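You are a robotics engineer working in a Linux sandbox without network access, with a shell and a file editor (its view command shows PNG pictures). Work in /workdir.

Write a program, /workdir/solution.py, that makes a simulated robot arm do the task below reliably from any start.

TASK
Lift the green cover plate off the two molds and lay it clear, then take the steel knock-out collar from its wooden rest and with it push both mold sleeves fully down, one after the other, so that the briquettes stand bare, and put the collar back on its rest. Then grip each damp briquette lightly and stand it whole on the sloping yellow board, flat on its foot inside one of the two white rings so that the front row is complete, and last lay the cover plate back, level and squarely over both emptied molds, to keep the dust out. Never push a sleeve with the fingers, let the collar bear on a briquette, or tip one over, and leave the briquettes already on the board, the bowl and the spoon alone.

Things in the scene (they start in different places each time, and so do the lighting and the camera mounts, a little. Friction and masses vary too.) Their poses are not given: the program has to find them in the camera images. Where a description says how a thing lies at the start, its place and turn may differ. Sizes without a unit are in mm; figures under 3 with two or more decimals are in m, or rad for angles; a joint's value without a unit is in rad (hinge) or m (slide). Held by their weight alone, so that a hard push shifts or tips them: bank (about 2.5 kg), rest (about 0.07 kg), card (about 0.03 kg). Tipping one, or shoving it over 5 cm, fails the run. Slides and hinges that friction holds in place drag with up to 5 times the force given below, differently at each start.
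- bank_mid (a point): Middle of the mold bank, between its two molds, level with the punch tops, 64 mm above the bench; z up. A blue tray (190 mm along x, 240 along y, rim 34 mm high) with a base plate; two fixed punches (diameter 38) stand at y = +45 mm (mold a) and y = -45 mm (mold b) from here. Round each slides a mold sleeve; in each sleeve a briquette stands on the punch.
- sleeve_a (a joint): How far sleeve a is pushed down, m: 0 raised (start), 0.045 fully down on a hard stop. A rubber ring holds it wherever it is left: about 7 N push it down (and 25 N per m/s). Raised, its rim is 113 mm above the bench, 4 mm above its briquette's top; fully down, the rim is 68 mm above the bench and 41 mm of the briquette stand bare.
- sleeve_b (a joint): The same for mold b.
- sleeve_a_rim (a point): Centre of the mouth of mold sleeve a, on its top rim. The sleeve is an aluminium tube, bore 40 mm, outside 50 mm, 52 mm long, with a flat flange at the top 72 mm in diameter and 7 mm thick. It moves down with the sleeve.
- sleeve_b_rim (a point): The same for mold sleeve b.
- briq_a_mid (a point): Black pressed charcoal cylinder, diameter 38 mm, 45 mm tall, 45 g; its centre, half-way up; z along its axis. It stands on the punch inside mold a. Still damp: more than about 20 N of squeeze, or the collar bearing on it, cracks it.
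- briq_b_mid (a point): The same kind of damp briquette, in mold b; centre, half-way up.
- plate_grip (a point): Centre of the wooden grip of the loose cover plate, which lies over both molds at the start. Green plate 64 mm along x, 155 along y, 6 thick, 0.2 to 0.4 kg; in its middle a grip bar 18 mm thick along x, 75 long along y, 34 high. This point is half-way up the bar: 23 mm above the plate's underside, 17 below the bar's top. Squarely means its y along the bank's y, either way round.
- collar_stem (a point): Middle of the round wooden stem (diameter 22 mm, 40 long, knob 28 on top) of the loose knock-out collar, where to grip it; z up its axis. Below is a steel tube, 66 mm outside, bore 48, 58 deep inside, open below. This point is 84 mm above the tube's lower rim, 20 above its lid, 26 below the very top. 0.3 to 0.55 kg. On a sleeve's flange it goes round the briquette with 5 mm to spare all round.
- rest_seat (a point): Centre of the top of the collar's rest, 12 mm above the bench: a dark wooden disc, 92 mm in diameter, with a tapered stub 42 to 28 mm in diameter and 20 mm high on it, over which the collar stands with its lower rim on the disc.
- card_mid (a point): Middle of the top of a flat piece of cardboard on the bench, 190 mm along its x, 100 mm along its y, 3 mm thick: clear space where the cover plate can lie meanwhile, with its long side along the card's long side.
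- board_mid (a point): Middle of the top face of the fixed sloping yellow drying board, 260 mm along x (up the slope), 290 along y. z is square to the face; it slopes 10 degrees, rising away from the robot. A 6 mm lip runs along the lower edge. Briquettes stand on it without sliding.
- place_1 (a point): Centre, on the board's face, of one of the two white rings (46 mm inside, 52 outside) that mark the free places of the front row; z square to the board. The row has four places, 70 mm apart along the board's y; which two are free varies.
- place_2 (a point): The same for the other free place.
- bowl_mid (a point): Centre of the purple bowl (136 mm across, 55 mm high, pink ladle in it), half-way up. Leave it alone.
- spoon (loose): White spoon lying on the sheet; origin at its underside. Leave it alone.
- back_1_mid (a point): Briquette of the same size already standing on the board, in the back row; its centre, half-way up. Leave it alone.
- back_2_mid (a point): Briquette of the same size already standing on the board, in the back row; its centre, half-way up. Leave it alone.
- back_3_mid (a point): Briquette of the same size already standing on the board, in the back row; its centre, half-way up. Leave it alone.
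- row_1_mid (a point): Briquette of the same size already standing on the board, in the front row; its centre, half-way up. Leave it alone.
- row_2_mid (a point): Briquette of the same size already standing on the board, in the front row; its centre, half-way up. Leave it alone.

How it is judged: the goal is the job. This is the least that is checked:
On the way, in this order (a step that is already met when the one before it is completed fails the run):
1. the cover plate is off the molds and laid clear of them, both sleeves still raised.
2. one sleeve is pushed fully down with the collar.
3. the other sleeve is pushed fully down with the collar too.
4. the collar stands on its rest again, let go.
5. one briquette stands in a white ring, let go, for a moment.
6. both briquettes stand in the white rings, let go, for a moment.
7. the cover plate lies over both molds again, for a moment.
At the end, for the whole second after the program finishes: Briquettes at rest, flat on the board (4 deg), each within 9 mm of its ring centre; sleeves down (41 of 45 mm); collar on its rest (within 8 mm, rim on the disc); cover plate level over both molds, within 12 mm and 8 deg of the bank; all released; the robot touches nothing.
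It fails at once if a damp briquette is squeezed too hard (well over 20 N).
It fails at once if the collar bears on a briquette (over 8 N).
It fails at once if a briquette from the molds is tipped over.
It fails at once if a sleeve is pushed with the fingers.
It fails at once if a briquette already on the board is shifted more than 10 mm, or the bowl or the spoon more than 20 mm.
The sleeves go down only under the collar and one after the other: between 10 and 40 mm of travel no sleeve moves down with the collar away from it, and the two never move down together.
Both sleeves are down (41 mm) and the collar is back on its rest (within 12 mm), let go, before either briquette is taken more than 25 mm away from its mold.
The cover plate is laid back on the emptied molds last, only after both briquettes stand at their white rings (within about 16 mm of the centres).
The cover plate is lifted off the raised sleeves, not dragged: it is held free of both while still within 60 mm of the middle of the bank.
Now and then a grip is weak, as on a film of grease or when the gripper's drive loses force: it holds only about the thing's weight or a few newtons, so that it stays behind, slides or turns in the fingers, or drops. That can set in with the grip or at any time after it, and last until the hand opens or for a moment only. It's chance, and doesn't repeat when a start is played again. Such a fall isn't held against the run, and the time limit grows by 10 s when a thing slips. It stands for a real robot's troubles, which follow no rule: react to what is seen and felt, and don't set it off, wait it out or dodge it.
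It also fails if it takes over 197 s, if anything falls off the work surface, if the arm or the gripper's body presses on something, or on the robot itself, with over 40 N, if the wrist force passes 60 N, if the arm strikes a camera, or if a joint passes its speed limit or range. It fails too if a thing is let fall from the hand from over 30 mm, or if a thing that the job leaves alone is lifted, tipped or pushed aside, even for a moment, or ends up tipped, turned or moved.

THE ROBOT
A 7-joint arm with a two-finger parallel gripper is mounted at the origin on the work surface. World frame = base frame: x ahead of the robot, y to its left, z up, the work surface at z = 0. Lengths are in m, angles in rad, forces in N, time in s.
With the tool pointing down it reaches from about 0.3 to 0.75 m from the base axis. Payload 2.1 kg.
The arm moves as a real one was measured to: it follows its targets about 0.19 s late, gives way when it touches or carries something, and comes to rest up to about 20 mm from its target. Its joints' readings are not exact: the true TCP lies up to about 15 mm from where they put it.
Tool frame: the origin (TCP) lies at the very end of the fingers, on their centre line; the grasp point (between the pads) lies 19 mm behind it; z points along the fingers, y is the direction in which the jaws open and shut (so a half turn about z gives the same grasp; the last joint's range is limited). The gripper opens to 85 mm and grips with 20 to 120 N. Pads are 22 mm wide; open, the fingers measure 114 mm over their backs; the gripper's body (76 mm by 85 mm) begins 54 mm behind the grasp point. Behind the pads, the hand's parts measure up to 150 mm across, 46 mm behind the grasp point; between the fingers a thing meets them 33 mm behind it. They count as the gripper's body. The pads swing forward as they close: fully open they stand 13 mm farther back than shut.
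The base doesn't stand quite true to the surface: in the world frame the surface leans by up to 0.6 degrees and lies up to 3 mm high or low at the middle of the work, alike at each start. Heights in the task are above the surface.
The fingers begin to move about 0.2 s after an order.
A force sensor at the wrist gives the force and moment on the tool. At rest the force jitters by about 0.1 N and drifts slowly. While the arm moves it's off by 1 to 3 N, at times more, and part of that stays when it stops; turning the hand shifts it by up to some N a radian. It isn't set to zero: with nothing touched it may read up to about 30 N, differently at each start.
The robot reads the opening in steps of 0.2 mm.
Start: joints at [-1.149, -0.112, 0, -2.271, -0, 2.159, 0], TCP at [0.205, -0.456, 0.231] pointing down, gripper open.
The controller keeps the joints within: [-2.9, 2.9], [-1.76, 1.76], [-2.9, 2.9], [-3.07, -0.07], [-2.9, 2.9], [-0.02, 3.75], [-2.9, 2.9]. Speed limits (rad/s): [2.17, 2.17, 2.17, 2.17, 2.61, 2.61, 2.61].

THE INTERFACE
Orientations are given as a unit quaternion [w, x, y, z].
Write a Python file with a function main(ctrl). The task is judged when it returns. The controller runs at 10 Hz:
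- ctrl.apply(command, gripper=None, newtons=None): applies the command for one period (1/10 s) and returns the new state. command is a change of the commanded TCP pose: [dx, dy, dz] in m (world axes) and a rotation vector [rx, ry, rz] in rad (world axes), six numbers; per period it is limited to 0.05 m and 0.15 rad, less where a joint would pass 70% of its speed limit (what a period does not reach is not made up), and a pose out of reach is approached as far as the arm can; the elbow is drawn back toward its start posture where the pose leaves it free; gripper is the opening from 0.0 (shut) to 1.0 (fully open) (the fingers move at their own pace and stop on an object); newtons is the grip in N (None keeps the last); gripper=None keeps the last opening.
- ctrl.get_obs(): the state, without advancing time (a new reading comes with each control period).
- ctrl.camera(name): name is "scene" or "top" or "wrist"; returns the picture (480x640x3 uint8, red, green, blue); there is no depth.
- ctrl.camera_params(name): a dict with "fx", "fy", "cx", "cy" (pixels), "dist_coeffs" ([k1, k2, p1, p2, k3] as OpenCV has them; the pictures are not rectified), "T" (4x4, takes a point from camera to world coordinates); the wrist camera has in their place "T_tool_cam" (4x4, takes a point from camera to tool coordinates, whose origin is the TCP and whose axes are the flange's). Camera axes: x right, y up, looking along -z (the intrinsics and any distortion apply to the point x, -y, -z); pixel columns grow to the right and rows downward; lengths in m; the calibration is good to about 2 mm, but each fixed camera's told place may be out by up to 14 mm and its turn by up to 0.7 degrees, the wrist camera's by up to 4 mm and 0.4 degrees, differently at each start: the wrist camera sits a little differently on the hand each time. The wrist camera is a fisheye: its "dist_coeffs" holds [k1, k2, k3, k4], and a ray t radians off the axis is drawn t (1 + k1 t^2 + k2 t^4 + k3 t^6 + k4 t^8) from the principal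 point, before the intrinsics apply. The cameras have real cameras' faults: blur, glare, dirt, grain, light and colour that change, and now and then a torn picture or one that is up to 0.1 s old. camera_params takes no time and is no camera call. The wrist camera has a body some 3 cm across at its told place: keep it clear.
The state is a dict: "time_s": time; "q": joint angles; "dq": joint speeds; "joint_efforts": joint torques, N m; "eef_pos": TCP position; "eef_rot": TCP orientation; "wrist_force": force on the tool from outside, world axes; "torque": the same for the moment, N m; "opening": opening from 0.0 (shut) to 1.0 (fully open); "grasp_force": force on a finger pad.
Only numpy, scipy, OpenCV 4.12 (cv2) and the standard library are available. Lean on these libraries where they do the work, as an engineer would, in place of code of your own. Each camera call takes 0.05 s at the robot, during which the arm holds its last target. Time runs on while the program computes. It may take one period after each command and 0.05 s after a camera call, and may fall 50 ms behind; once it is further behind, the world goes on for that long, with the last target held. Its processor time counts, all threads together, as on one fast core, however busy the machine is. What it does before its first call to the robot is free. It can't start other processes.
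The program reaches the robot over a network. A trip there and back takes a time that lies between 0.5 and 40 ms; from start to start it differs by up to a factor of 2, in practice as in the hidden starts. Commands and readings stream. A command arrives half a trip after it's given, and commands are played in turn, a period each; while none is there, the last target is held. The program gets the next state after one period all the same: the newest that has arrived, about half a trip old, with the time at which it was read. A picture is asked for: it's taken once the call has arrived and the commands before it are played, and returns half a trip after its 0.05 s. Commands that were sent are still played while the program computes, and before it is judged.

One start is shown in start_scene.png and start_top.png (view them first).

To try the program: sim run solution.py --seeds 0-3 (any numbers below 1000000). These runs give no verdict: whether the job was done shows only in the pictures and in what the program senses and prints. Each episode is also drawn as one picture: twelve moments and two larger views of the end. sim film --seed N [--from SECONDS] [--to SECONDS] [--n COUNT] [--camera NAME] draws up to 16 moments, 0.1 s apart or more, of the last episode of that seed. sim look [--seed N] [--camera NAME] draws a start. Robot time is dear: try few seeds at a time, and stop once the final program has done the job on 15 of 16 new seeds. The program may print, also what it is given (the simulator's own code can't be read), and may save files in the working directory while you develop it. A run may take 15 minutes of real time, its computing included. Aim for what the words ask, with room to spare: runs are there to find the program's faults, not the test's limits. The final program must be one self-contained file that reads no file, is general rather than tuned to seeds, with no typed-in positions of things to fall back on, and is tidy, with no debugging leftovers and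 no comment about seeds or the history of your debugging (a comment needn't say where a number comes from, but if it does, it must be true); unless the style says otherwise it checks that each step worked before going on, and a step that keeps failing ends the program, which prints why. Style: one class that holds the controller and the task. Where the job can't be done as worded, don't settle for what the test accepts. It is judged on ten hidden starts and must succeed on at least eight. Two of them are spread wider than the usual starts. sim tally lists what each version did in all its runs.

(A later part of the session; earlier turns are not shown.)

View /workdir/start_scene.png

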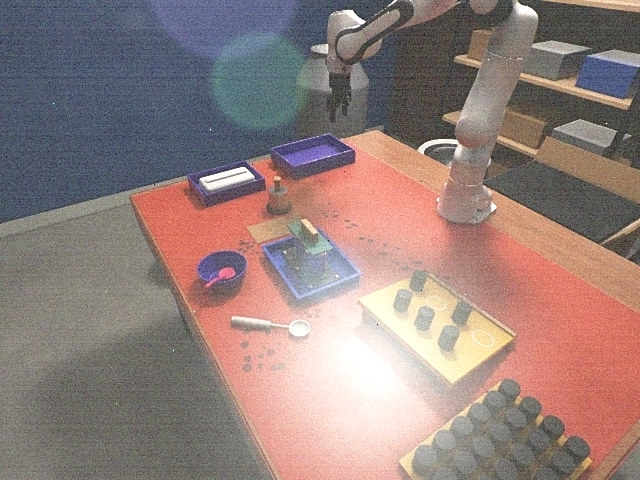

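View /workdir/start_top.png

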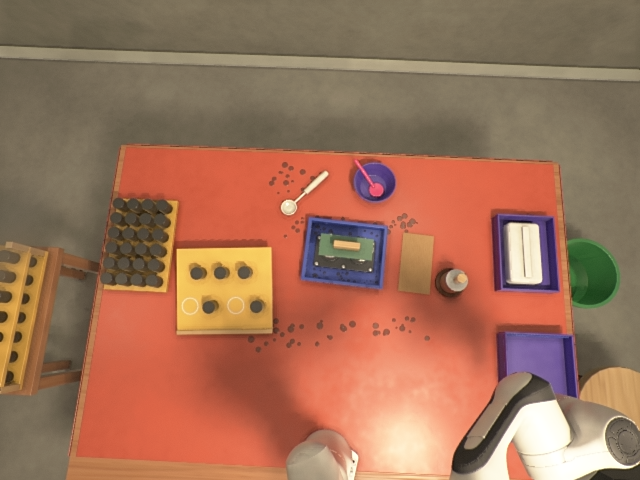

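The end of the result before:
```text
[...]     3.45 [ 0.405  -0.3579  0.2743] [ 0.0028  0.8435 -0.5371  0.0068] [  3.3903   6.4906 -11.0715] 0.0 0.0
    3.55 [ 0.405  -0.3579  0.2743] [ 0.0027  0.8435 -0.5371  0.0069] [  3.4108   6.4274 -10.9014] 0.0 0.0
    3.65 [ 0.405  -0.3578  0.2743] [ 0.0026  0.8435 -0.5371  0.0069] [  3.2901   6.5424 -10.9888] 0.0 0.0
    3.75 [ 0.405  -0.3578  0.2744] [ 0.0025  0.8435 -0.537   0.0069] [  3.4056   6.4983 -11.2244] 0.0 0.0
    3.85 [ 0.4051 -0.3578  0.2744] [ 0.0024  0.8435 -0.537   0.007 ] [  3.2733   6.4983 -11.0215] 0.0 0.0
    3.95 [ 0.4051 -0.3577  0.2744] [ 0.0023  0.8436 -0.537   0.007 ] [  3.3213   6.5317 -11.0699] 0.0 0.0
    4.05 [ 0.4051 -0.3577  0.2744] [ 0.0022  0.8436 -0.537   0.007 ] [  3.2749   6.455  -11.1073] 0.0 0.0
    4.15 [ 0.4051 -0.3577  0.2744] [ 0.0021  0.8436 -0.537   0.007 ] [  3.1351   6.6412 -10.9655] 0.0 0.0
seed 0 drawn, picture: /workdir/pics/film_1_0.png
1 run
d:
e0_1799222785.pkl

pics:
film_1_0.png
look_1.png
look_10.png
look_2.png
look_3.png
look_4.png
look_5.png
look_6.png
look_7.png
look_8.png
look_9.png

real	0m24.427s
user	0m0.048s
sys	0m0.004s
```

```bash
cd /workdir; cat > e1.py <<'E'
import numpy as np, pickle, cv2, time
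def main(ctrl):
    P={n:ctrl.camera_params(n) for n in ('top','scene','wrist')}
    o=ctrl.get_obs(); t=time.time()
    I={n:[ctrl.camera(n) for k in range(3 if n=='top' else 1)] for n in P}
    tag='%.4f'%P['top']['T'][0,3]
    print(tag,time.time()-t, P['top']['T'][:3,3].round(3),P['wrist']['T_tool_cam'][:3].round(4).tolist(),P['wrist']['fx'])
    pickle.dump((P,o,I),open('d/top_%s.pkl'%tag,'wb'))
E
time sim run e1.py --seeds 0-15 | grep -v peaks; ls d
```

```text
seed 0: ran (1.56 s)
  printed:
    0.3537 16.164239168167114 [0.354 0.004 1.239] [[0.0002, -0.9592, -0.2827, -0.0713], [-1.0, -0.0001, -0.0003, -0.0143], [0.0003, 0.2827, -0.9592, -0.1428]] 237.05
seed 1: ran (1.66 s, 0.1 s of it while the program computed)
  printed:
    0.3431 15.663240194320679 [0.343 0.028 1.215] [[0.0002, -0.9592, -0.2827, -0.0713], [-1.0, -0.0001, -0.0003, -0.0143], [0.0003, 0.2827, -0.9592, -0.1428]] 237.05
seed 2: ran (1.62 s, 0.06 s of it while the program computed)
  printed:
    0.3480 14.780890226364136 [ 0.348 -0.005  1.225] [[0.0002, -0.9592, -0.2827, -0.0713], [-1.0, -0.0001, -0.0003, -0.0143], [0.0003, 0.2827, -0.9592, -0.1428]] 237.05
seed 3: ran (1.56 s)
  printed:
    0.3761 14.510611534118652 [ 0.376 -0.008  1.256] [[0.0002, -0.9592, -0.2827, -0.0713], [-1.0, -0.0001, -0.0003, -0.0143], [0.0003, 0.2827, -0.9592, -0.1428]] 237.05
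seed 4: ran (1.56 s)
  printed:
    0.3615 7.736513376235962 [ 0.362 -0.003  1.235] [[0.0002, -0.9592, -0.2827, -0.0713], [-1.0, -0.0001, -0.0003, -0.0143], [0.0003, 0.2827, -0.9592, -0.1428]] 237.05
seed 5: ran (1.56 s)
  printed:
    0.3512 13.033281326293945 [0.351 0.004 1.245] [[0.0002, -0.9592, -0.2827, -0.0713], [-1.0, -0.0001, -0.0003, -0.0143], [0.0003, 0.2827, -0.9592, -0.1428]] 237.05
seed 6: ran (1.56 s)
  printed:
    0.3394 12.920624732971191 [0.339 0.011 1.218] [[0.0002, -0.9592, -0.2827, -0.0713], [-1.0, -0.0001, -0.0003, -0.0143], [0.0003, 0.2827, -0.9592, -0.1428]] 237.05
seed 7: ran (1.56 s)
  printed:
    0.3260 10.37114930152893 [0.326 0.003 1.225] [[0.0002, -0.9592, -0.2827, -0.0713], [-1.0, -0.0001, -0.0003, -0.0143], [0.0003, 0.2827, -0.9592, -0.1428]] 237.05
seed 8: ran (1.86 s, 0.3 s of it while the program computed)
  printed:
    0.3472 5.894371509552002 [0.347 0.015 1.256] [[0.0002, -0.9592, -0.2827, -0.0713], [-1.0, -0.0001, -0.0003, -0.0143], [0.0003, 0.2827, -0.9592, -0.1428]] 237.05
seed 9: ran (1.68 s, 0.12 s of it while the program computed)
  printed:
    0.3671 7.18613862991333 [0.367 0.004 1.236] [[0.0002, -0.9592, -0.2827, -0.0713], [-1.0, -0.0001, -0.0003, -0.0143], [0.0003, 0.2827, -0.9592, -0.1428]] 237.05
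seed 10: ran (1.56 s)
  printed:
    0.3443 5.607014417648315 [ 0.344 -0.007  1.237] [[0.0002, -0.9592, -0.2827, -0.0713], [-1.0, -0.0001, -0.0003, -0.0143], [0.0003, 0.2827, -0.9592, -0.1428]] 237.05
seed 11: ran (1.56 s)
  printed:
    0.3544 7.021014213562012 [0.354 0.005 1.252] [[0.0002, -0.9592, -0.2827, -0.0713], [-1.0, -0.0001, -0.0003, -0.0143], [0.0003, 0.2827, -0.9592, -0.1428]] 237.05
seed 12: ran (1.56 s)
  printed:
    0.3514 4.52229380607605 [0.351 0.019 1.221] [[0.0002, -0.9592, -0.2827, -0.0713], [-1.0, -0.0001, -0.0003, -0.0143], [0.0003, 0.2827, -0.9592, -0.1428]] 237.05
seed 13: ran (1.62 s, 0.06 s of it while the program computed)
  printed:
    0.3714 5.854801654815674 [0.371 0.018 1.25 ] [[0.0002, -0.9592, -0.2827, -0.0713], [-1.0, -0.0001, -0.0003, -0.0143], [0.0003, 0.2827, -0.9592, -0.1428]] 237.05
seed 14: ran (1.56 s)
  printed:
    0.3754 4.514263391494751 [0.375 0.027 1.228] [[0.0002, -0.9592, -0.2827, -0.0713], [-1.0, -0.0001, -0.0003, -0.0143], [0.0003, 0.2827, -0.9592, -0.1428]] 237.05
seed 15: ran (1.56 s)
  printed:
    0.3815 4.764108657836914 [ 0.381 -0.008  1.248] [[0.0002, -0.9592, -0.2827, -0.0713], [-1.0, -0.0001, -0.0003, -0.0143], [0.0003, 0.2827, -0.9592, -0.1428]] 237.05
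16 run
e0_1799222785.pkl
top_0.3260.pkl
top_0.3394.pkl
top_0.3431.pkl
top_0.3443.pkl
top_0.3472.pkl
top_0.3480.pkl
top_0.3512.pkl
top_0.3514.pkl
top_0.3537.pkl
top_0.3544.pkl
top_0.3615.pkl
top_0.3671.pkl
top_0.3714.pkl
top_0.3754.pkl
top_0.3761.pkl
top_0.3815.pkl

real	1m16.375s
user	0m0.048s
sys	0m0.022s
```

```bash
cd /workdir; i=0; for t in 3537 3431 3480 3761 3615 3512 3394 3260 3472 3671 3443 3544 3514 3714 3754 3815; do mv d/top_0.$t.pkl d/top_$i.pkl; i=$((i+1)); done
cat > t1.py <<'E'
import numpy as np,cv2,pickle
def proj(P,X):
    T=P['T'];c=(X-T[:3,3])@T[:3,:3]*[1,-1,-1]
    K=np.array([[P['fx'],0,P['cx']],[0,P['fy'],P['cy']],[0,0,1]])
    return cv2.projectPoints(c.reshape(-1,1,3),np.zeros(3),np.zeros(3),K,P['dist_coeffs'])[0].reshape(X.shape[:-1]+(2,))
O=[]
for s in range(16):
    P,o,I=pickle.load(open(f'd/top_{s}.pkl','rb'))
    x,y=np.meshgrid(np.arange(.8,.2,-.002),np.arange(.6,-.6,-.002),indexing='ij')
    uv=proj(P['top'],np.stack([x,y,0*x+.0],-1)).astype('f4')
    im=np.median(I['top'],0).astype('u1')
    O.append(cv2.remap(im,uv[...,0],uv[...,1],1)[...,::-1])
cv2.imwrite('m1.png',np.vstack([np.hstack(O[i:i+3]) for i in range(0,15,3)]))
W=[pickle.load(open(f'd/top_{s}.pkl','rb'))[2]['wrist'][0][...,::-1] for s in range(16)]
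cv2.imwrite('m2.png',cv2.resize(np.vstack([np.hstack(W[i:i+4]) for i in range(0,16,4)]),None,fx=.7,fy=.7,interpolation=3))
E
python3 t1.py
```

View /workdir/m1.png

View /workdir/m2.png

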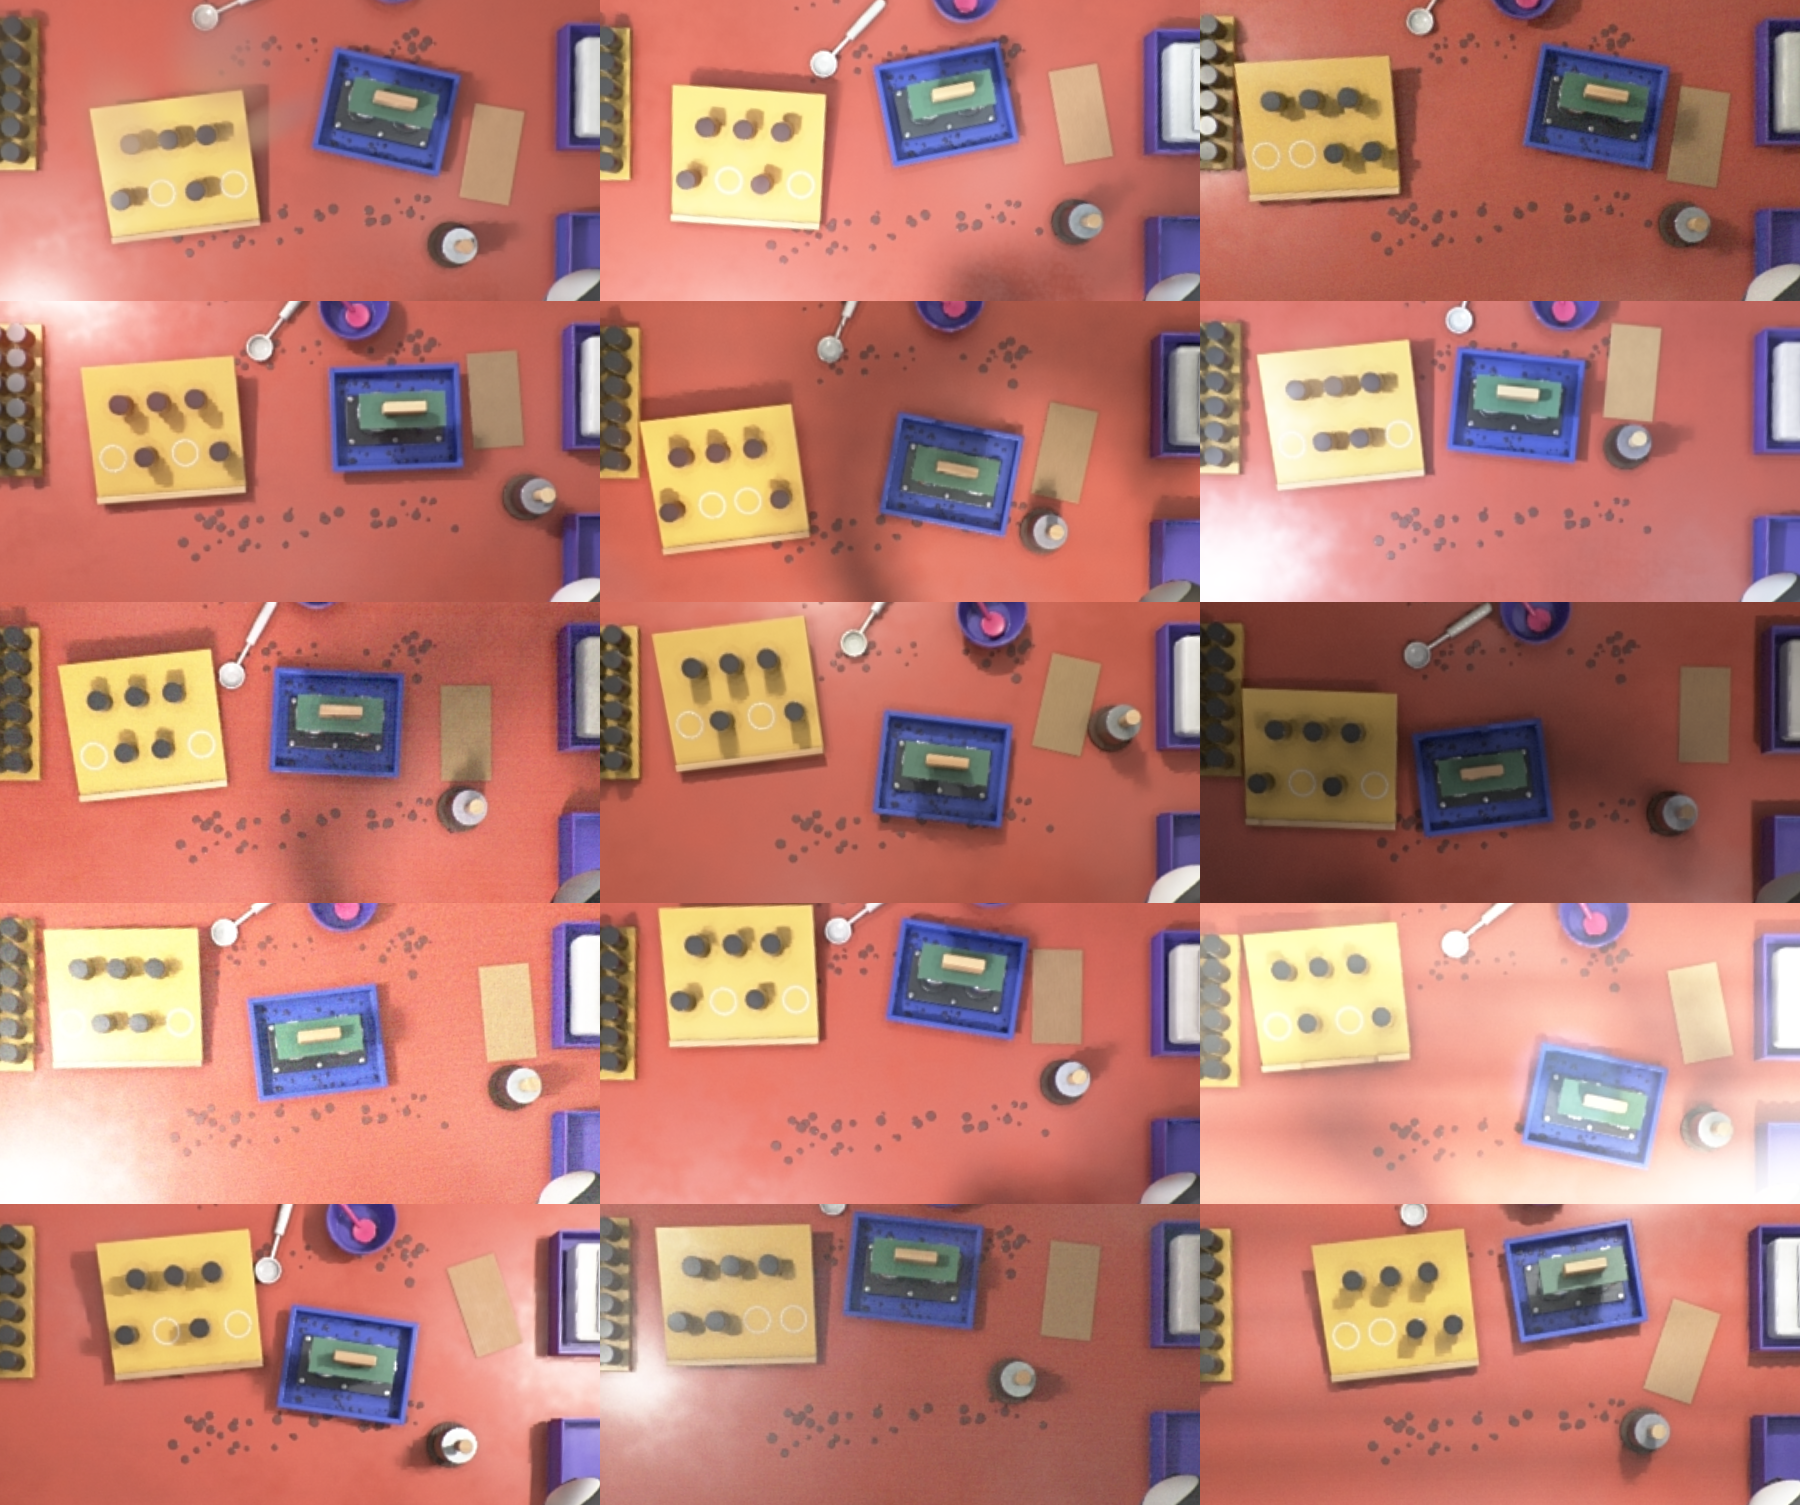

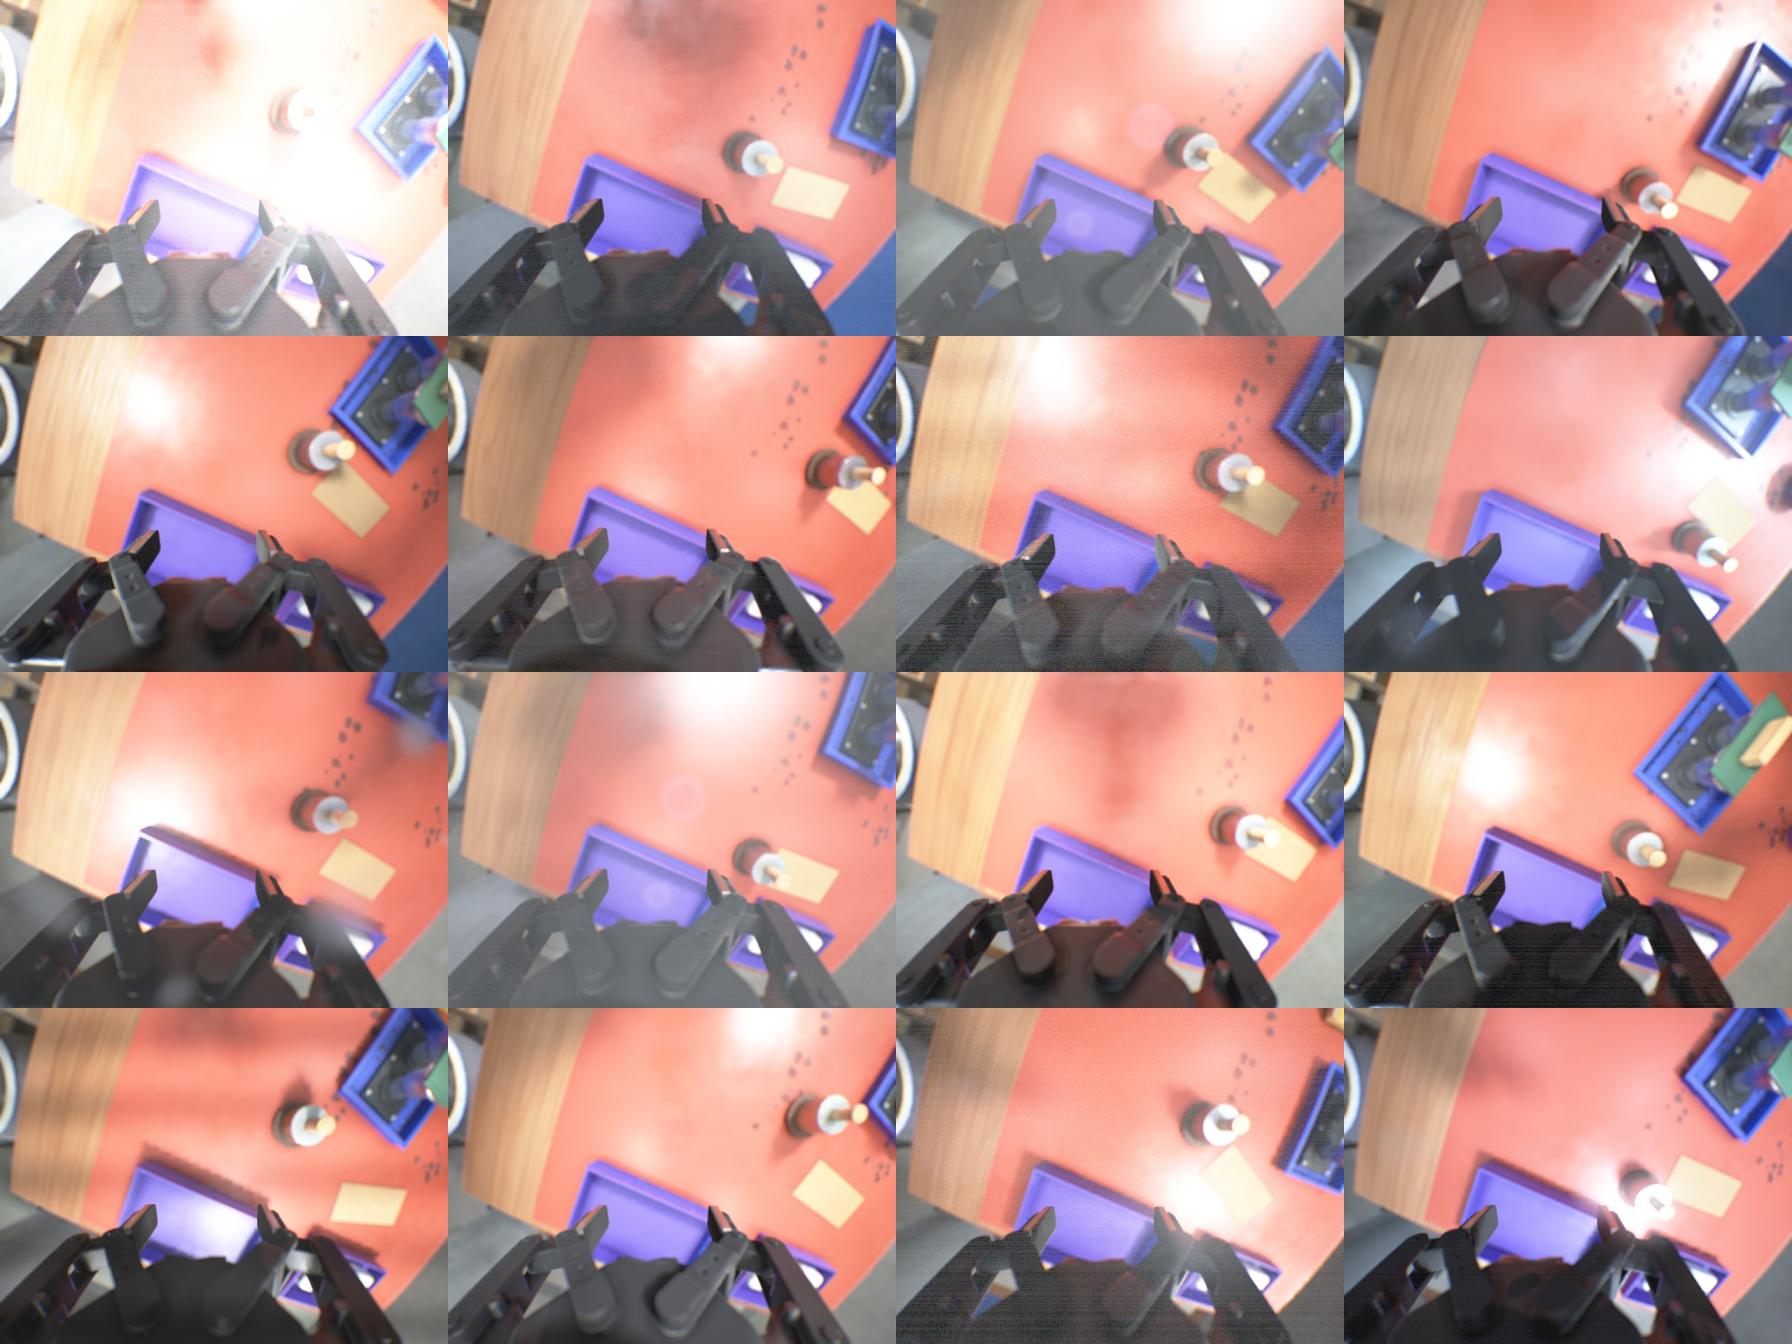

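```bash
cd /workdir; cat > t2.py <<'E'
import numpy as np,cv2,pickle,time
from t1 import proj
CELL=.004
gx,gy=np.meshgrid(np.arange(.05,.95,CELL),np.arange(-.75,.75,CELL),indexing='ij')
def plan(P,ev,z):
    T=P['T'];c=(np.stack([gx,gy,0*gx+z],-1)-T[:3,3])@T[:3,:3]*[1,-1,-1]
    x,y=c[...,0]/c[...,2],c[...,1]/c[...,2];r=x*x+y*y;k=P['dist_coeffs'];g=1+r*(k[0]+r*(k[1]+r*k[4]))
    return cv2.remap(ev,(x*g*P['fx']+P['cx']).astype('f4'),(y*g*P['fy']+P['cy']).astype('f4'),1,borderMode=cv2.BORDER_REPLICATE)
def match(m,size,yaw,border=.02):
    n=int((np.hypot(*size)/2+border)/CELL)+1 if len(size)==2 else int((size[0]/2+border)/CELL)+1
    u,v=np.mgrid[-n:n+1,-n:n+1]*CELL
    c,s=np.cos(yaw),np.sin(yaw)
    d=np.maximum(abs(c*u+s*v)-size[0]/2,abs(c*v-s*u)-size[1]/2) if len(size)==2 else np.hypot(u,v)-size[0]/2
    ins=(d<0)&(d>-1.5*border);out=(d>=0)&(d<border)
    k=(ins/ins.sum()-out/out.sum()).astype('f4');w=((ins/ins.sum()+out/out.sum())/2).astype('f4')
    f=lambda a,k:cv2.filter2D(a,-1,k)
    return f(m,k)/2/np.sqrt(np.maximum(f(m*m,w)-f(m,w)**2,0)+.01**2)
def best(m,size,ok):
    b=(-9,)
    for yaw in np.radians(np.arange(-90,90,6)):
        S=np.where(ok,match(m,size,yaw),-9);i=np.unravel_index(S.argmax(),S.shape)
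        if S[i]>b[0]:b=(S[i],gx[i],gy[i],yaw)
    return b
if __name__=='__main__':
  np.set_printoptions(precision=3,suppress=True,linewidth=200)
  for s in range(16):
    P,o,I=pickle.load(open(f'd/top_{s}.pkl','rb'));P=P['top'];t=time.time()
    im=cv2.GaussianBlur(np.median(I['top'],0).astype('f4'),(0,0),.7);R,G,B=im.transpose(2,0,1);S=R+G+B+30
    ok=(np.hypot(gx,gy)>.28)&(np.hypot(gx,gy)<.85)&(gx>.15)
    pl=best(plan(P,np.maximum((G-np.maximum(R,B))/S,-.02),.119),(.064,.155),ok)
    bk=best(plan(P,(B-R)/S,.034),(.19,.24),np.hypot(gx-pl[1],gy-pl[2])<.04)
    ok&=np.hypot(gx-bk[1],gy-bk[2])>.12
    bd=best(plan(P,(G-B)/S,.04),(.256,.29),ok)
    ok&=np.hypot(gx-bd[1],gy-bd[2])>.17
    cd=best(plan(P,(G-B)/S,.003),(.19,.1),ok)
    C=match(plan(P,(G-R)/S,.076),(.066,),0,.012)+match(plan(P,(R-B)/S,.122),(.028,),0,.01)+match(plan(P,-np.log(R+10)/3,.012),(.092,),0,.012)
    C=np.where(ok,C,-9);i=np.unravel_index(C.argmax(),C.shape)
    C2=np.where(np.hypot(gx-gx[i],gy-gy[i])>.05,C,-9)
    print(s,np.array(pl),np.array(bk),np.array(bd),np.array(cd),np.array([C[i],gx[i],gy[i],C2.max()]),round(time.time()-t,2))
E
sed -i 's/^O=\[\]/if __name__!="__main__": raise_=0\nO=[]/' t1.py; sed -i '/^from t1/d' t2.py; python3 t2.py
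```

```text
0 [ 0.699  0.57  -0.166 -0.209] [ 0.793  0.57  -0.166 -0.209] [0.805 0.47  0.238 0.105] [ 0.811  0.494 -0.386 -0.209] [ 1.975  0.314 -0.298  1.132] 6.79
1 [ 0.749  0.582 -0.086  0.209] [ 0.828  0.586 -0.09   0.209] [0.796 0.49  0.298 0.   ] [ 0.807  0.574 -0.362  0.209] [ 1.977  0.358 -0.342  1.183] 6.41
2 [ 0.696  0.578 -0.186 -0.209] [ 0.783  0.582 -0.186 -0.209] [0.778 0.542 0.35  0.105] [ 0.805  0.526 -0.398 -0.105] [ 1.996  0.35  -0.358  1.276] 6.11
3 [ 0.696  0.558 -0.182  0.105] [ 0.744  0.562 -0.186  0.105] [0.89  0.542 0.262 0.105] [ 0.708  0.602 -0.394  0.105] [ 1.631  0.406 -0.438  1.104] 6.0
4 [ 0.73   0.45  -0.098 -0.209] [ 0.855  0.45  -0.098 -0.209] [0.792 0.446 0.338 0.105] [ 0.811  0.498 -0.33  -0.209] [ 2.038  0.342 -0.278  1.294] 6.38
5 [ 0.752  0.582 -0.03  -0.105] [ 0.834  0.586 -0.03  -0.105] [0.731 0.574 0.302 0.105] [ 0.82   0.658 -0.266 -0.105] [ 1.995  0.506 -0.246  1.097] 6.1
6 [ 0.705  0.55  -0.066  0.   ] [ 0.799  0.554 -0.07  -0.105] [0.864 0.554 0.302 0.105] [ 0.84   0.538 -0.33   0.   ] [ 1.851  0.386 -0.31   1.13 ] 6.76
7 [ 0.719  0.462 -0.078 -0.105] [ 0.817  0.462 -0.082 -0.105] [0.855 0.614 0.314 0.105] [ 0.833  0.594 -0.334 -0.209] [ 1.786  0.542 -0.41   1.096] 6.3
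8 [0.721 0.446 0.034 0.105] [0.797 0.446 0.034 0.105] [0.711 0.49  0.346 0.   ] [ 0.773  0.574 -0.41   0.   ] [ 2.101  0.378 -0.334  1.285] 6.72
9 [ 0.768  0.514 -0.034  0.105] [ 0.829  0.518 -0.034  0.105] [0.481 0.614 0.338 0.   ] [ 0.802  0.582 -0.414  0.105] [ 1.842  0.43  -0.414  0.976] 6.95
10 [ 0.688  0.638 -0.11  -0.209] [ 0.826  0.642 -0.11  -0.209] [0.791 0.654 0.31  0.   ] [ 0.742  0.614 -0.318 -0.105] [ 1.953  0.442 -0.318  1.245] 6.52
11 [ 0.701  0.394 -0.182 -0.209] [ 0.796  0.394 -0.182 -0.209] [0.79  0.61  0.334 0.105] [ 0.729  0.582 -0.398  0.209] [ 1.498  0.35  -0.398  1.067] 6.44
12 [ 0.737  0.474 -0.09  -0.105] [ 0.808  0.474 -0.09  -0.105] [0.872 0.598 0.234 0.105] [ 0.834  0.598 -0.366  0.314] [ 1.908  0.318 -0.294  1.22 ] 6.18
13 [ 0.704  0.658 -0.026 -0.105] [ 0.753  0.658 -0.026 -0.105] [0.761 0.618 0.314 0.   ] [ 0.787  0.626 -0.342 -0.105] [ 1.907  0.446 -0.218  1.028] 7.12
14 [ 0.645  0.638 -0.146  0.209] [ 0.748  0.638 -0.146  0.209] [0.885 0.598 0.202 0.105] [ 0.793  0.506 -0.362 -0.314] [ 1.85   0.346 -0.278  1.206] 6.54
15 [ 0.731  0.474 -0.086 -0.209] [ 0.785  0.474 -0.086 -0.209] [0.849 0.542 0.258 0.   ] [ 0.861  0.546 -0.35   0.105] [ 1.813  0.402 -0.418  1.284] 6.42
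```

```bash
cd /workdir; cat > rec.py <<'E'


# ---------------------------------------------------------------- development recorder
import pickle as _pk, builtins as _b
class Rec:
    def __init__(s, c):
        s.c, s.log, s.img, s.notes = c, [], [], []
        s.P = {n: c.camera_params(n) for n in ('top', 'scene', 'wrist')}
    def apply(s, cmd, gripper=None, newtons=None):
        o = s.c.apply(cmd, gripper, newtons); s.log.append((np.array(cmd), gripper, newtons, o)); return o
    def get_obs(s): return s.c.get_obs()
    def camera_params(s, n): return s.c.camera_params(n)
    def camera(s, n):
        i = s.c.camera(n); s.img.append((n, s.c.get_obs(), i)); return i
    def save(s):
        tag = '%.4f_%.4f' % tuple(s.P['top']['T'][:2, 3])
        _pk.dump((s.P, s.log, s.img, s.notes), open('d/run_%s.pkl' % tag, 'wb')); print('TAG', tag)
E
cat > e2.py <<'E'
import numpy as np, cv2
from scipy.spatial.transform import Rotation as Rot
def down(y): return Rot.from_euler('z',y)*Rot.from_euler('x',np.pi)
class A:
    def __init__(s,c):
        s.c=c;s.o=c.get_obs();s.h=[s.pose()]*3
    def pose(s): return s.o['eef_pos'],Rot.from_quat(s.o['eef_rot'],scalar_first=True)
    def step(s,p,R,g=.25,**k):
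        P,Q=s.pose();a,b=s.h[-1];d,e=s.h[-3]
        d=(d+s.h[-2][0]*9)/10;e=s.h[-2][1] if False else s.h[-3][1];d=s.h[-3][0]
        cmd=np.r_[p-a+g*(d-P),(R*b.inv()).as_rotvec()+g*(e*Q.inv()).as_rotvec()]
        s.h=s.h[-2:]+[(p,R)];s.o=s.c.apply(cmd,**k)
    def move(s,p,R,v=.25,n2=12):
        a,b=s.h[-1];p=np.array(p);w=(R*b.inv()).as_rotvec()
        n=int(max(np.linalg.norm(p-a)/v,np.linalg.norm(w)/1.0)*15)+4
        for t in np.arange(1,n+1)/n:
            u=t*t*(3-2*t);s.step(a+u*(p-a),Rot.from_rotvec(u*w)*b,.1)
        E=[]
        for k in range(n2):
            s.step(p,R);P,Q=s.pose();E.append((np.linalg.norm(P-p)*1e3,(Q*R.inv()).magnitude()*1e3))
        print(np.round(E,1).T,s.o['wrist_force'])
def main(ctrl):
    np.set_printoptions(precision=3,suppress=True,linewidth=200)
    c=Rec(ctrl);a=A(c)
    L={'0.3537':[(.57,-.166,-.21),(.47,.238,.1),(.494,-.386),(.314,-.298)],'0.3394':[(.55,-.066,-.05),(.554,.302,.1),(.538,-.33),(.386,-.31)],'0.3671':[(.514,-.034,.1),(.614,.338,0),(.582,-.414),(.43,-.414)]}['%.4f'%c.P['top']['T'][0,3]]
    bk,bd,cd,co=L
    def shot(): c.camera('wrist');c.camera('wrist')
    a.move([co[0]+.03,co[1],.20],down(0));shot()
    a.move([co[0],co[1],.15],down(0));shot()
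    a.move([cd[0],cd[1],.2],down(0));shot()
    a.move([bk[0]+.03,bk[1],.22],down(bk[2]));shot()
    a.move([bk[0],bk[1],.2],down(bk[2]+np.pi/2));shot()
    a.move([bd[0]-.05,bd[1]+.05,.2],down(bd[2]+np.pi/2));shot()
    a.move([bd[0]-.05,bd[1],.13],down(bd[2]+np.pi/2));shot()
    a.move([bd[0],bd[1],.2],down(bd[2]));shot()
    if c.P['top']['T'][0,3]<.34:
        a.move([.36,.0,.2],down(0))
        a.step(*a.h[-1],gripper=0.,newtons=20)
        a.move([.36,.0,.03],down(0));shot()
        f0=a.o['wrist_force'];p,R=a.h[-1]
        for k in range(70):
            p=p-[0,0,.001];a.step(p,R,0);f=a.o['wrist_force']-f0
            print(k,(a.o['eef_pos']-p)*1e3,a.o['eef_pos'][2]*1e3,f,(a.pose()[1]*R.inv()).as_rotvec()*1e3)
            if f[2]>25:break
        for k in range(10):
            a.step(p,R,0);print(k,(a.o['eef_pos']-p)*1e3,a.o['eef_pos'][2]*1e3,a.o['wrist_force']-f0)
        a.move([.36,.0,.1],down(0))
    c.save()
E
cat rec.py >> e2.py; time sim run e2.py --seeds 0,6,9
```

```text
seed 0: ran (27.48 s, 0.07 s of it while the program computed)
  peaks (forces smoothed over 0.04 s; joint_speed as a share of its limit): {'wrist_N': 0.8, 'joint_speed': 0.34}
  printed:
    [[ 3.8  2.2  1.4  0.8  0.1  0.9  1.3  1.5  1.4  1.2  1.   0.9]
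     [23.  13.1  7.6  3.9  2.1  2.6  3.5  4.   4.3  4.5  4.9  5.3]] [ -2.127   4.076 -11.034]
    [[ 7.4  5.7  5.1  4.6  3.9  3.4  3.2  3.4  3.6  3.1  2.1  1.2]
     [10.2  7.8  5.7  4.7  4.5  4.3  3.8  3.1  2.5  2.3  2.8  3.7]] [ -2.106   4.122 -11.047]
    [[ 4.7  5.2  5.6  5.1  4.8  4.7  4.7  4.6  4.6  4.6  4.4  4.1]
     [11.6  9.7  7.4  5.7  4.4  3.6  3.1  2.7  2.5  2.5  2.4  2.2]] [ -2.18    4.269 -10.933]
    [[8.5 7.3 6.7 6.6 6.5 6.  4.8 3.1 1.4 0.2 1.1 1.6]
     [8.3 5.9 4.  2.8 2.7 3.2 3.1 2.3 1.2 0.9 1.6 2.3]] [ -1.782   4.908 -11.05 ]
    [[ 2.   2.   1.7  1.3  0.9  0.6  0.4  0.3  0.2  0.3  0.4  0.3]
     [19.7 11.6  7.   3.8  2.3  2.4  2.7  2.8  2.6  2.3  1.9  1.7]] [ -1.866  -2.875 -10.966]
    [[ 8.1  5.6  3.2  0.8  1.6  3.2  4.3  4.8  4.8  4.8  4.4  3.8]
     [13.1 13.2 14.  13.9 13.1 11.9 10.9 10.3 10.1  9.9  8.1  5.4]] [ -0.223  -3.786 -10.97 ]
    [[ 4.5  1.8  0.9  0.7  1.1  1.3  1.5  1.7  1.8  1.9  2.   2. ]
     [32.6 27.5 19.9 12.4  7.   5.2  5.8  6.4  6.6  6.5  6.4  6.4]] [ -0.307  -3.568 -10.803]
    [[ 3.   2.8  2.2  1.6  1.1  1.1  1.1  1.1  1.   1.   1.   1. ]
     [25.9 17.2 11.2  6.4  3.   2.   2.6  3.1  3.3  3.3  3.3  3.3]] [ -2.578   3.704 -10.661]
    TAG 0.3537_0.0039
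seed 6: ran (41.72 s)
  peaks (forces smoothed over 0.04 s; joint_speed as a share of its limit): {'wrist_N': 30.29, 'joint_speed': 0.34}
  printed:
    [[ 7.9  5.1  3.   1.2  0.7  1.5  2.1  2.3  2.3  2.3  2.2  2.1]
     [23.6 13.7  8.5  6.1  5.9  6.5  7.   7.2  7.2  7.2  7.2  7.3]] [-6.717  7.91   0.993]
    [[ 5.8  2.4  2.4  2.9  3.3  3.5  3.6  3.3  2.6  1.8  0.9  0.4]
     [11.3 11.4  9.7  7.3  5.3  4.   3.2  2.6  2.   0.9  0.8  1.6]] [-6.926  7.958  0.829]
    [[ 5.7  2.9  3.4  3.6  3.2  2.8  2.8  2.8  2.7  2.7  2.7  2.7]
     [20.8 16.4 11.5  7.6  5.1  3.5  2.7  2.4  2.2  2.2  2.5  2.8]] [-6.748  7.886  1.043]
    [[ 4.5  3.6  3.6  3.7  3.6  2.8  1.9  1.2  0.7  0.4  0.2  0.3]
     [12.5 12.3 12.2 12.1 11.3  8.8  5.9  3.4  2.   1.9  2.5  3.1]] [-6.798  7.832  1.078]
    [[ 1.1  0.9  0.3  0.7  1.4  1.7  1.8  1.7  1.5  1.3  1.1  1.1]
     [25.7 17.6 12.7  9.4  7.7  7.1  6.8  6.7  6.5  6.3  6.2  6.1]] [-7.073  3.387  1.018]
    [[ 3.5  2.7  3.2  3.8  3.8  3.4  2.9  2.4  2.2  2.2  2.1  1.8]
     [12.4  9.6  6.5  5.   5.4  6.9  8.7 10.3 11.8 13.1 12.2 10. ]] [-6.669  3.186  1.338]
    [[ 4.5  2.1  2.   2.5  2.8  2.9  3.1  3.3  3.2  2.9  2.3  1.7]
     [28.5 24.  17.3 10.7  5.8  3.2  2.4  2.4  2.3  1.9  1.8  2. ]] [-6.684  3.271  1.102]
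    [[ 0.9  0.6  0.5  0.5  0.6  0.7  0.6  0.4  0.7  0.8  0.8  0.6]
     [23.6 14.5  8.7  4.6  2.6  2.9  3.4  3.9  4.4  4.5  4.4  4.1]] [-7.09   7.686  1.148]
    [[ 5.4  4.4  3.9  3.5  3.4  3.3  3.3  3.4  3.7  4.4  5.   5.4]
     [12.9 14.1 13.1 11.2  9.6  9.2  9.4  9.7 10.6 12.5 13.1 11.8]] [-7.096  7.944  1.021]
    [[ 3.6  4.6  4.8  3.6  2.4  1.8  1.6  1.6  1.6  1.7  1.7  1.7]
     [ 8.4 11.7 11.7  9.2  6.5  4.1  2.4  1.7  1.6  1.6  1.5  1.3]] [-7.103  8.028  0.835]
    0 [ 1.125 -0.123 -0.211] 28.789199868503836 [ 0.077 -0.146 -0.007] [-0.283  1.1   -0.388]
    1 [ 1.173 -0.073  0.802] 28.802039789769626 [-0.043 -0.023 -0.008] [-0.09   0.942 -0.371]
    2 [1.406 0.013 1.877] 28.877023224194524 [-0.015  0.068  0.145] [ 0.219  0.094 -0.317]
    3 [1.712 0.092 2.971] 28.971331381848763 [-0.008  0.207  0.035] [ 0.55  -0.982 -0.276]
    4 [2.03  0.155 4.079] 29.079359518684964 [-0.066 -0.09   0.006] [ 0.87  -2.134 -0.292]
    5 [2.352 0.218 5.174] 29.174225224598324 [ 0.215  0.154 -0.007] [ 1.181 -3.259 -0.307]
    6 [2.649 0.262 6.124] 29.124040379143356 [ 0.245  0.304 -0.05 ] [ 1.449 -4.375 -0.327]
    7 [2.804 0.3   6.657] 28.656914386607447 [0.203 0.203 0.135] [ 1.619 -5.087 -0.344]
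    8 [2.802 0.323 6.809] 27.809457976580433 [0.241 0.021 0.306] [ 1.698 -5.38  -0.272]
    9 [2.695 0.333 6.729] 26.7291641026739 [0.032 0.056 0.154] [ 1.728 -5.353 -0.284]
    10 [2.559 0.336 6.601] 25.6006601876823 [ 0.05  -0.003  0.221] [ 1.745 -5.271 -0.267]
    11 [2.404 0.338 6.481] 24.480501530878612 [ 0.1   -0.294  0.152] [ 1.768 -5.153 -0.287]
    12 [2.295 0.336 6.431] 23.4309915648807 [0.504 0.078 0.232] [ 1.793 -5.142 -0.249]
    13 [2.191 0.334 6.418] 22.417837848215626 [ 0.134 -0.209  0.23 ] [ 1.839 -5.165 -0.31 ]
    14 [2.087 0.348 6.423] 21.42307749358513 [-0.037 -0.086  0.596] [ 1.887 -5.221 -0.296]
    15 [1.987 0.362 6.437] 20.43705777778385 [ 0.234 -0.082  0.355] [ 1.924 -5.276 -0.255]
    16 [1.895 0.382 6.452] 19.452040119279943 [0.255 0.024 0.501] [ 1.966 -5.372 -0.227]
    17 [1.781 0.381 6.456] 18.45615867239681 [0.233 0.077 0.456] [ 2.01  -5.423 -0.262]
    18 [1.67  0.393 6.455] 17.454964361444212 [0.496 0.039 0.201] [ 2.042 -5.469 -0.21 ]
    19 [1.531 0.401 6.448] 16.447913454826853 [ 0.436 -0.199  0.173] [ 2.082 -5.486 -0.21 ]
    20 [1.421 0.412 6.459] 15.459433700661863 [ 0.535 -0.11   0.033] [ 2.119 -5.568 -0.188]
    21 [1.284 0.414 6.452] 14.451702770589842 [0.607 0.009 0.212] [ 2.157 -5.599 -0.199]
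    22 [1.161 0.419 6.458] 13.457505935345091 [ 0.364 -0.077  0.029] [ 2.195 -5.661 -0.231]
    23 [1.023 0.433 6.465] 12.465495606507893 [0.312 0.035 0.275] [ 2.229 -5.705 -0.165]
    24 [0.882 0.441 6.471] 11.471348340485955 [0.293 0.181 0.226] [ 2.26  -5.746 -0.16 ]
    25 [0.74  0.434 6.472] 10.472335608561353 [ 0.04  -0.108  0.067] [ 2.29  -5.795 -0.182]
    26 [0.605 0.444 6.487] 9.487342655066449 [ 0.225 -0.09  -0.064] [ 2.326 -5.877 -0.163]
    27 [0.446 0.458 6.489] 8.489056809257832 [ 0.193 -0.138  0.237] [ 2.355 -5.908 -0.129]
    28 [0.288 0.45  6.496] 7.4962860918904095 [ 0.421 -0.086  0.059] [ 2.384 -5.942 -0.158]
    29 [0.133 0.461 6.506] 6.506071270123648 [0.387 0.14  0.187] [ 2.41  -5.99  -0.151]
    30 [-0.027  0.472  6.522] 5.5215817995742755 [ 0.182 -0.01   0.135] [ 2.439 -6.053 -0.107]
    31 [-0.186  0.47   6.536] 4.535619038761315 [0.28  0.014 0.03 ] [ 2.461 -6.11  -0.114]
    32 [-0.354  0.474  6.552] 3.5520439071789234 [ 0.335  0.101 -0.167] [ 2.489 -6.156 -0.124]
    33 [-0.403  0.476  6.797] 2.7974896229343815 [-4.635 -0.256 10.7  ] [ 2.541 -6.515 -0.085]
    34 [-0.358  0.476  7.832] 2.831881060287041 [-4.108 -0.229  8.465] [ 2.788 -6.641 -0.15 ]
    35 [-0.374  0.477  8.821] 2.8212061289855996 [-4.15  -0.102  8.317] [ 3.03  -6.603 -0.194]
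    36 [-0.37   0.469  9.822] 2.822197939462687 [-4.045 -0.177  8.489] [ 3.26  -6.607 -0.248]
    37 [-0.381  0.472 10.82 ] 2.8200810565993835 [-4.202 -0.208  8.773] [ 3.49  -6.593 -0.266]
    38 [-0.401  0.476 11.805] 2.805317681805322 [-4.2   -0.302  9.202] [ 3.716 -6.543 -0.332]
    39 [-0.409  0.468 12.795] 2.794761583408439 [-4.436 -0.244 10.264] [ 3.927 -6.528 -0.334]
    40 [-0.403  0.464 13.787] 2.7866926421371945 [-4.715 -0.235 11.093] [ 4.136 -6.526 -0.404]
    41 [-0.403  0.471 14.78 ] 2.779558515674966 [-5.144 -0.301 12.369] [ 4.342 -6.542 -0.413]
    42 [-0.403  0.47  15.77 ] 2.7699463349616473 [-5.618 -0.306 13.598] [ 4.534 -6.561 -0.404]
    43 [-0.396  0.46  16.755] 2.754739502064247 [-6.199 -0.438 14.892] [ 4.719 -6.599 -0.462]
    44 [-0.395  0.473 17.752] 2.7521516115605604 [-6.679 -0.208 16.171] [ 4.9   -6.659 -0.429]
    45 [-0.392  0.467 18.735] 2.7347787857912866 [-7.344 -0.518 18.048] [ 5.059 -7.088 -0.483]
    46 [-0.415  0.465 19.708] 2.707841561998995 [-8.242 -0.27  20.631] [ 5.195 -7.615 -0.517]
    47 [-0.408  0.462 20.688] 2.68799628303297 [-9.107 -0.658 23.   ] [ 5.324 -8.151 -0.534]
    48 [-0.414  0.455 21.666] 2.665834698229695 [-9.68  -0.634 25.24 ] [ 5.449 -8.661 -0.584]
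    0 [-0.399  0.467 21.659] 2.659219813985838 [-10.731  -0.562  27.454]
    1 [-0.406  0.46  21.646] 2.6463799795778327 [-10.928  -0.587  28.069]
    2 [-0.409  0.467 21.647] 2.646592328581474 [-11.034  -0.441  28.025]
    3 [-0.395  0.461 21.654] 2.654385374080352 [-11.014  -0.43   28.112]
    4 [-0.4    0.457 21.654] 2.6541439511595932 [-10.864  -0.647  28.034]
    5 [-0.401  0.469 21.65 ] 2.6499923753483916 [-10.905  -0.492  27.975]
    6 [-0.403  0.467 21.649] 2.648856369854305 [-10.882  -0.633  27.971]
    7 [-0.417  0.467 21.645] 2.6449734842437684 [-10.917  -0.634  27.902]
    8 [-0.405  0.457 21.646] 2.646144726840945 [-10.998  -0.347  28.066]
    9 [-0.412  0.458 21.65 ] 2.6501822127517998 [-11.062  -0.445  28.029]
    [[12.5  9.1  6.7  3.8  1.3  0.9  1.7  1.9  1.9  1.8  1.7  1.6]
     [23.9 24.1 20.2 14.1  8.3  4.1  2.6  2.8  2.9  2.7  2.4  1.9]] [-6.918  7.979  1.088]
    TAG 0.3394_0.0110
seed 9: ran (27.89 s, 0.28 s of it while the program computed)
  peaks (forces smoothed over 0.04 s; joint_speed as a share of its limit): {'wrist_N': 0.9, 'joint_speed': 0.34}
  printed:
    [[ 4.6  4.8  4.2  3.3  2.7  2.3  2.   1.9  1.9  1.9  2.   2.2]
     [31.1 20.9 13.7  8.5  5.2  3.8  3.6  3.9  4.2  4.7  5.3  6.1]] [-3.805  0.308 -4.787]
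    [[ 5.9  3.2  2.   1.   1.2  1.8  2.3  2.5  2.6  2.4  2.   1.5]
     [28.5 26.3 20.9 14.2  8.4  4.   1.2  1.   1.8  1.9  1.8  1.7]] [-4.015 -0.17  -4.859]
    [[ 6.1  3.1  3.2  3.6  3.8  3.7  3.5  3.6  3.6  3.6  3.5  3.5]
     [21.3 19.2 16.9 14.7 12.7 10.4  7.6  4.8  2.6  1.2  1.1  1.9]] [-4.04   0.032 -5.035]
    [[ 7.2  5.8  5.1  4.8  4.1  3.2  2.5  2.   1.9  1.9  1.9  1.9]
     [15.4 15.1 14.6 13.5 10.9  8.2  5.9  4.4  3.8  3.7  3.9  4.2]] [-4.299 -0.143 -4.874]
    [[ 1.   1.   1.2  1.3  1.4  1.4  1.4  1.4  1.3  1.3  1.2  1.2]
     [26.4 18.  12.5  8.6  6.5  5.8  5.8  5.9  5.9  6.   6.   6. ]] [-7.107 -0.417 -4.738]
    [[ 4.5  4.1  4.6  4.8  4.7  4.3  3.9  3.7  3.4  3.1  2.9  2.8]
     [ 6.8  5.   4.   5.1  7.2  9.5 11.6 13.4 12.8 10.5  8.4  7.8]] [-7.337 -0.366 -4.995]
    [[ 2.9  2.   2.2  1.6  1.8  2.4  2.6  2.4  2.1  2.   2.1  2.2]
     [26.9 22.8 16.5 10.1  4.6  1.3  1.9  2.6  2.6  2.1  1.8  1.7]] [-7.263 -0.364 -4.909]
    [[ 1.2  1.3  1.3  0.9  0.6  0.6  0.6  0.6  0.8  1.2  1.8  2.3]
     [23.6 14.6  8.8  4.9  3.4  3.2  4.4  5.9  7.5  9.2 10.7 12.1]] [-4.117 -0.144 -4.826]
    TAG 0.3671_0.0037
seed 0 drawn, picture: /workdir/pics/film_20_0.png
seed 6 drawn, picture: /workdir/pics/film_20_6.png
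seed 9 drawn, picture: /workdir/pics/film_20_9.png
3 run

real	1m37.744s
user	0m0.056s
sys	0m0.030s
```

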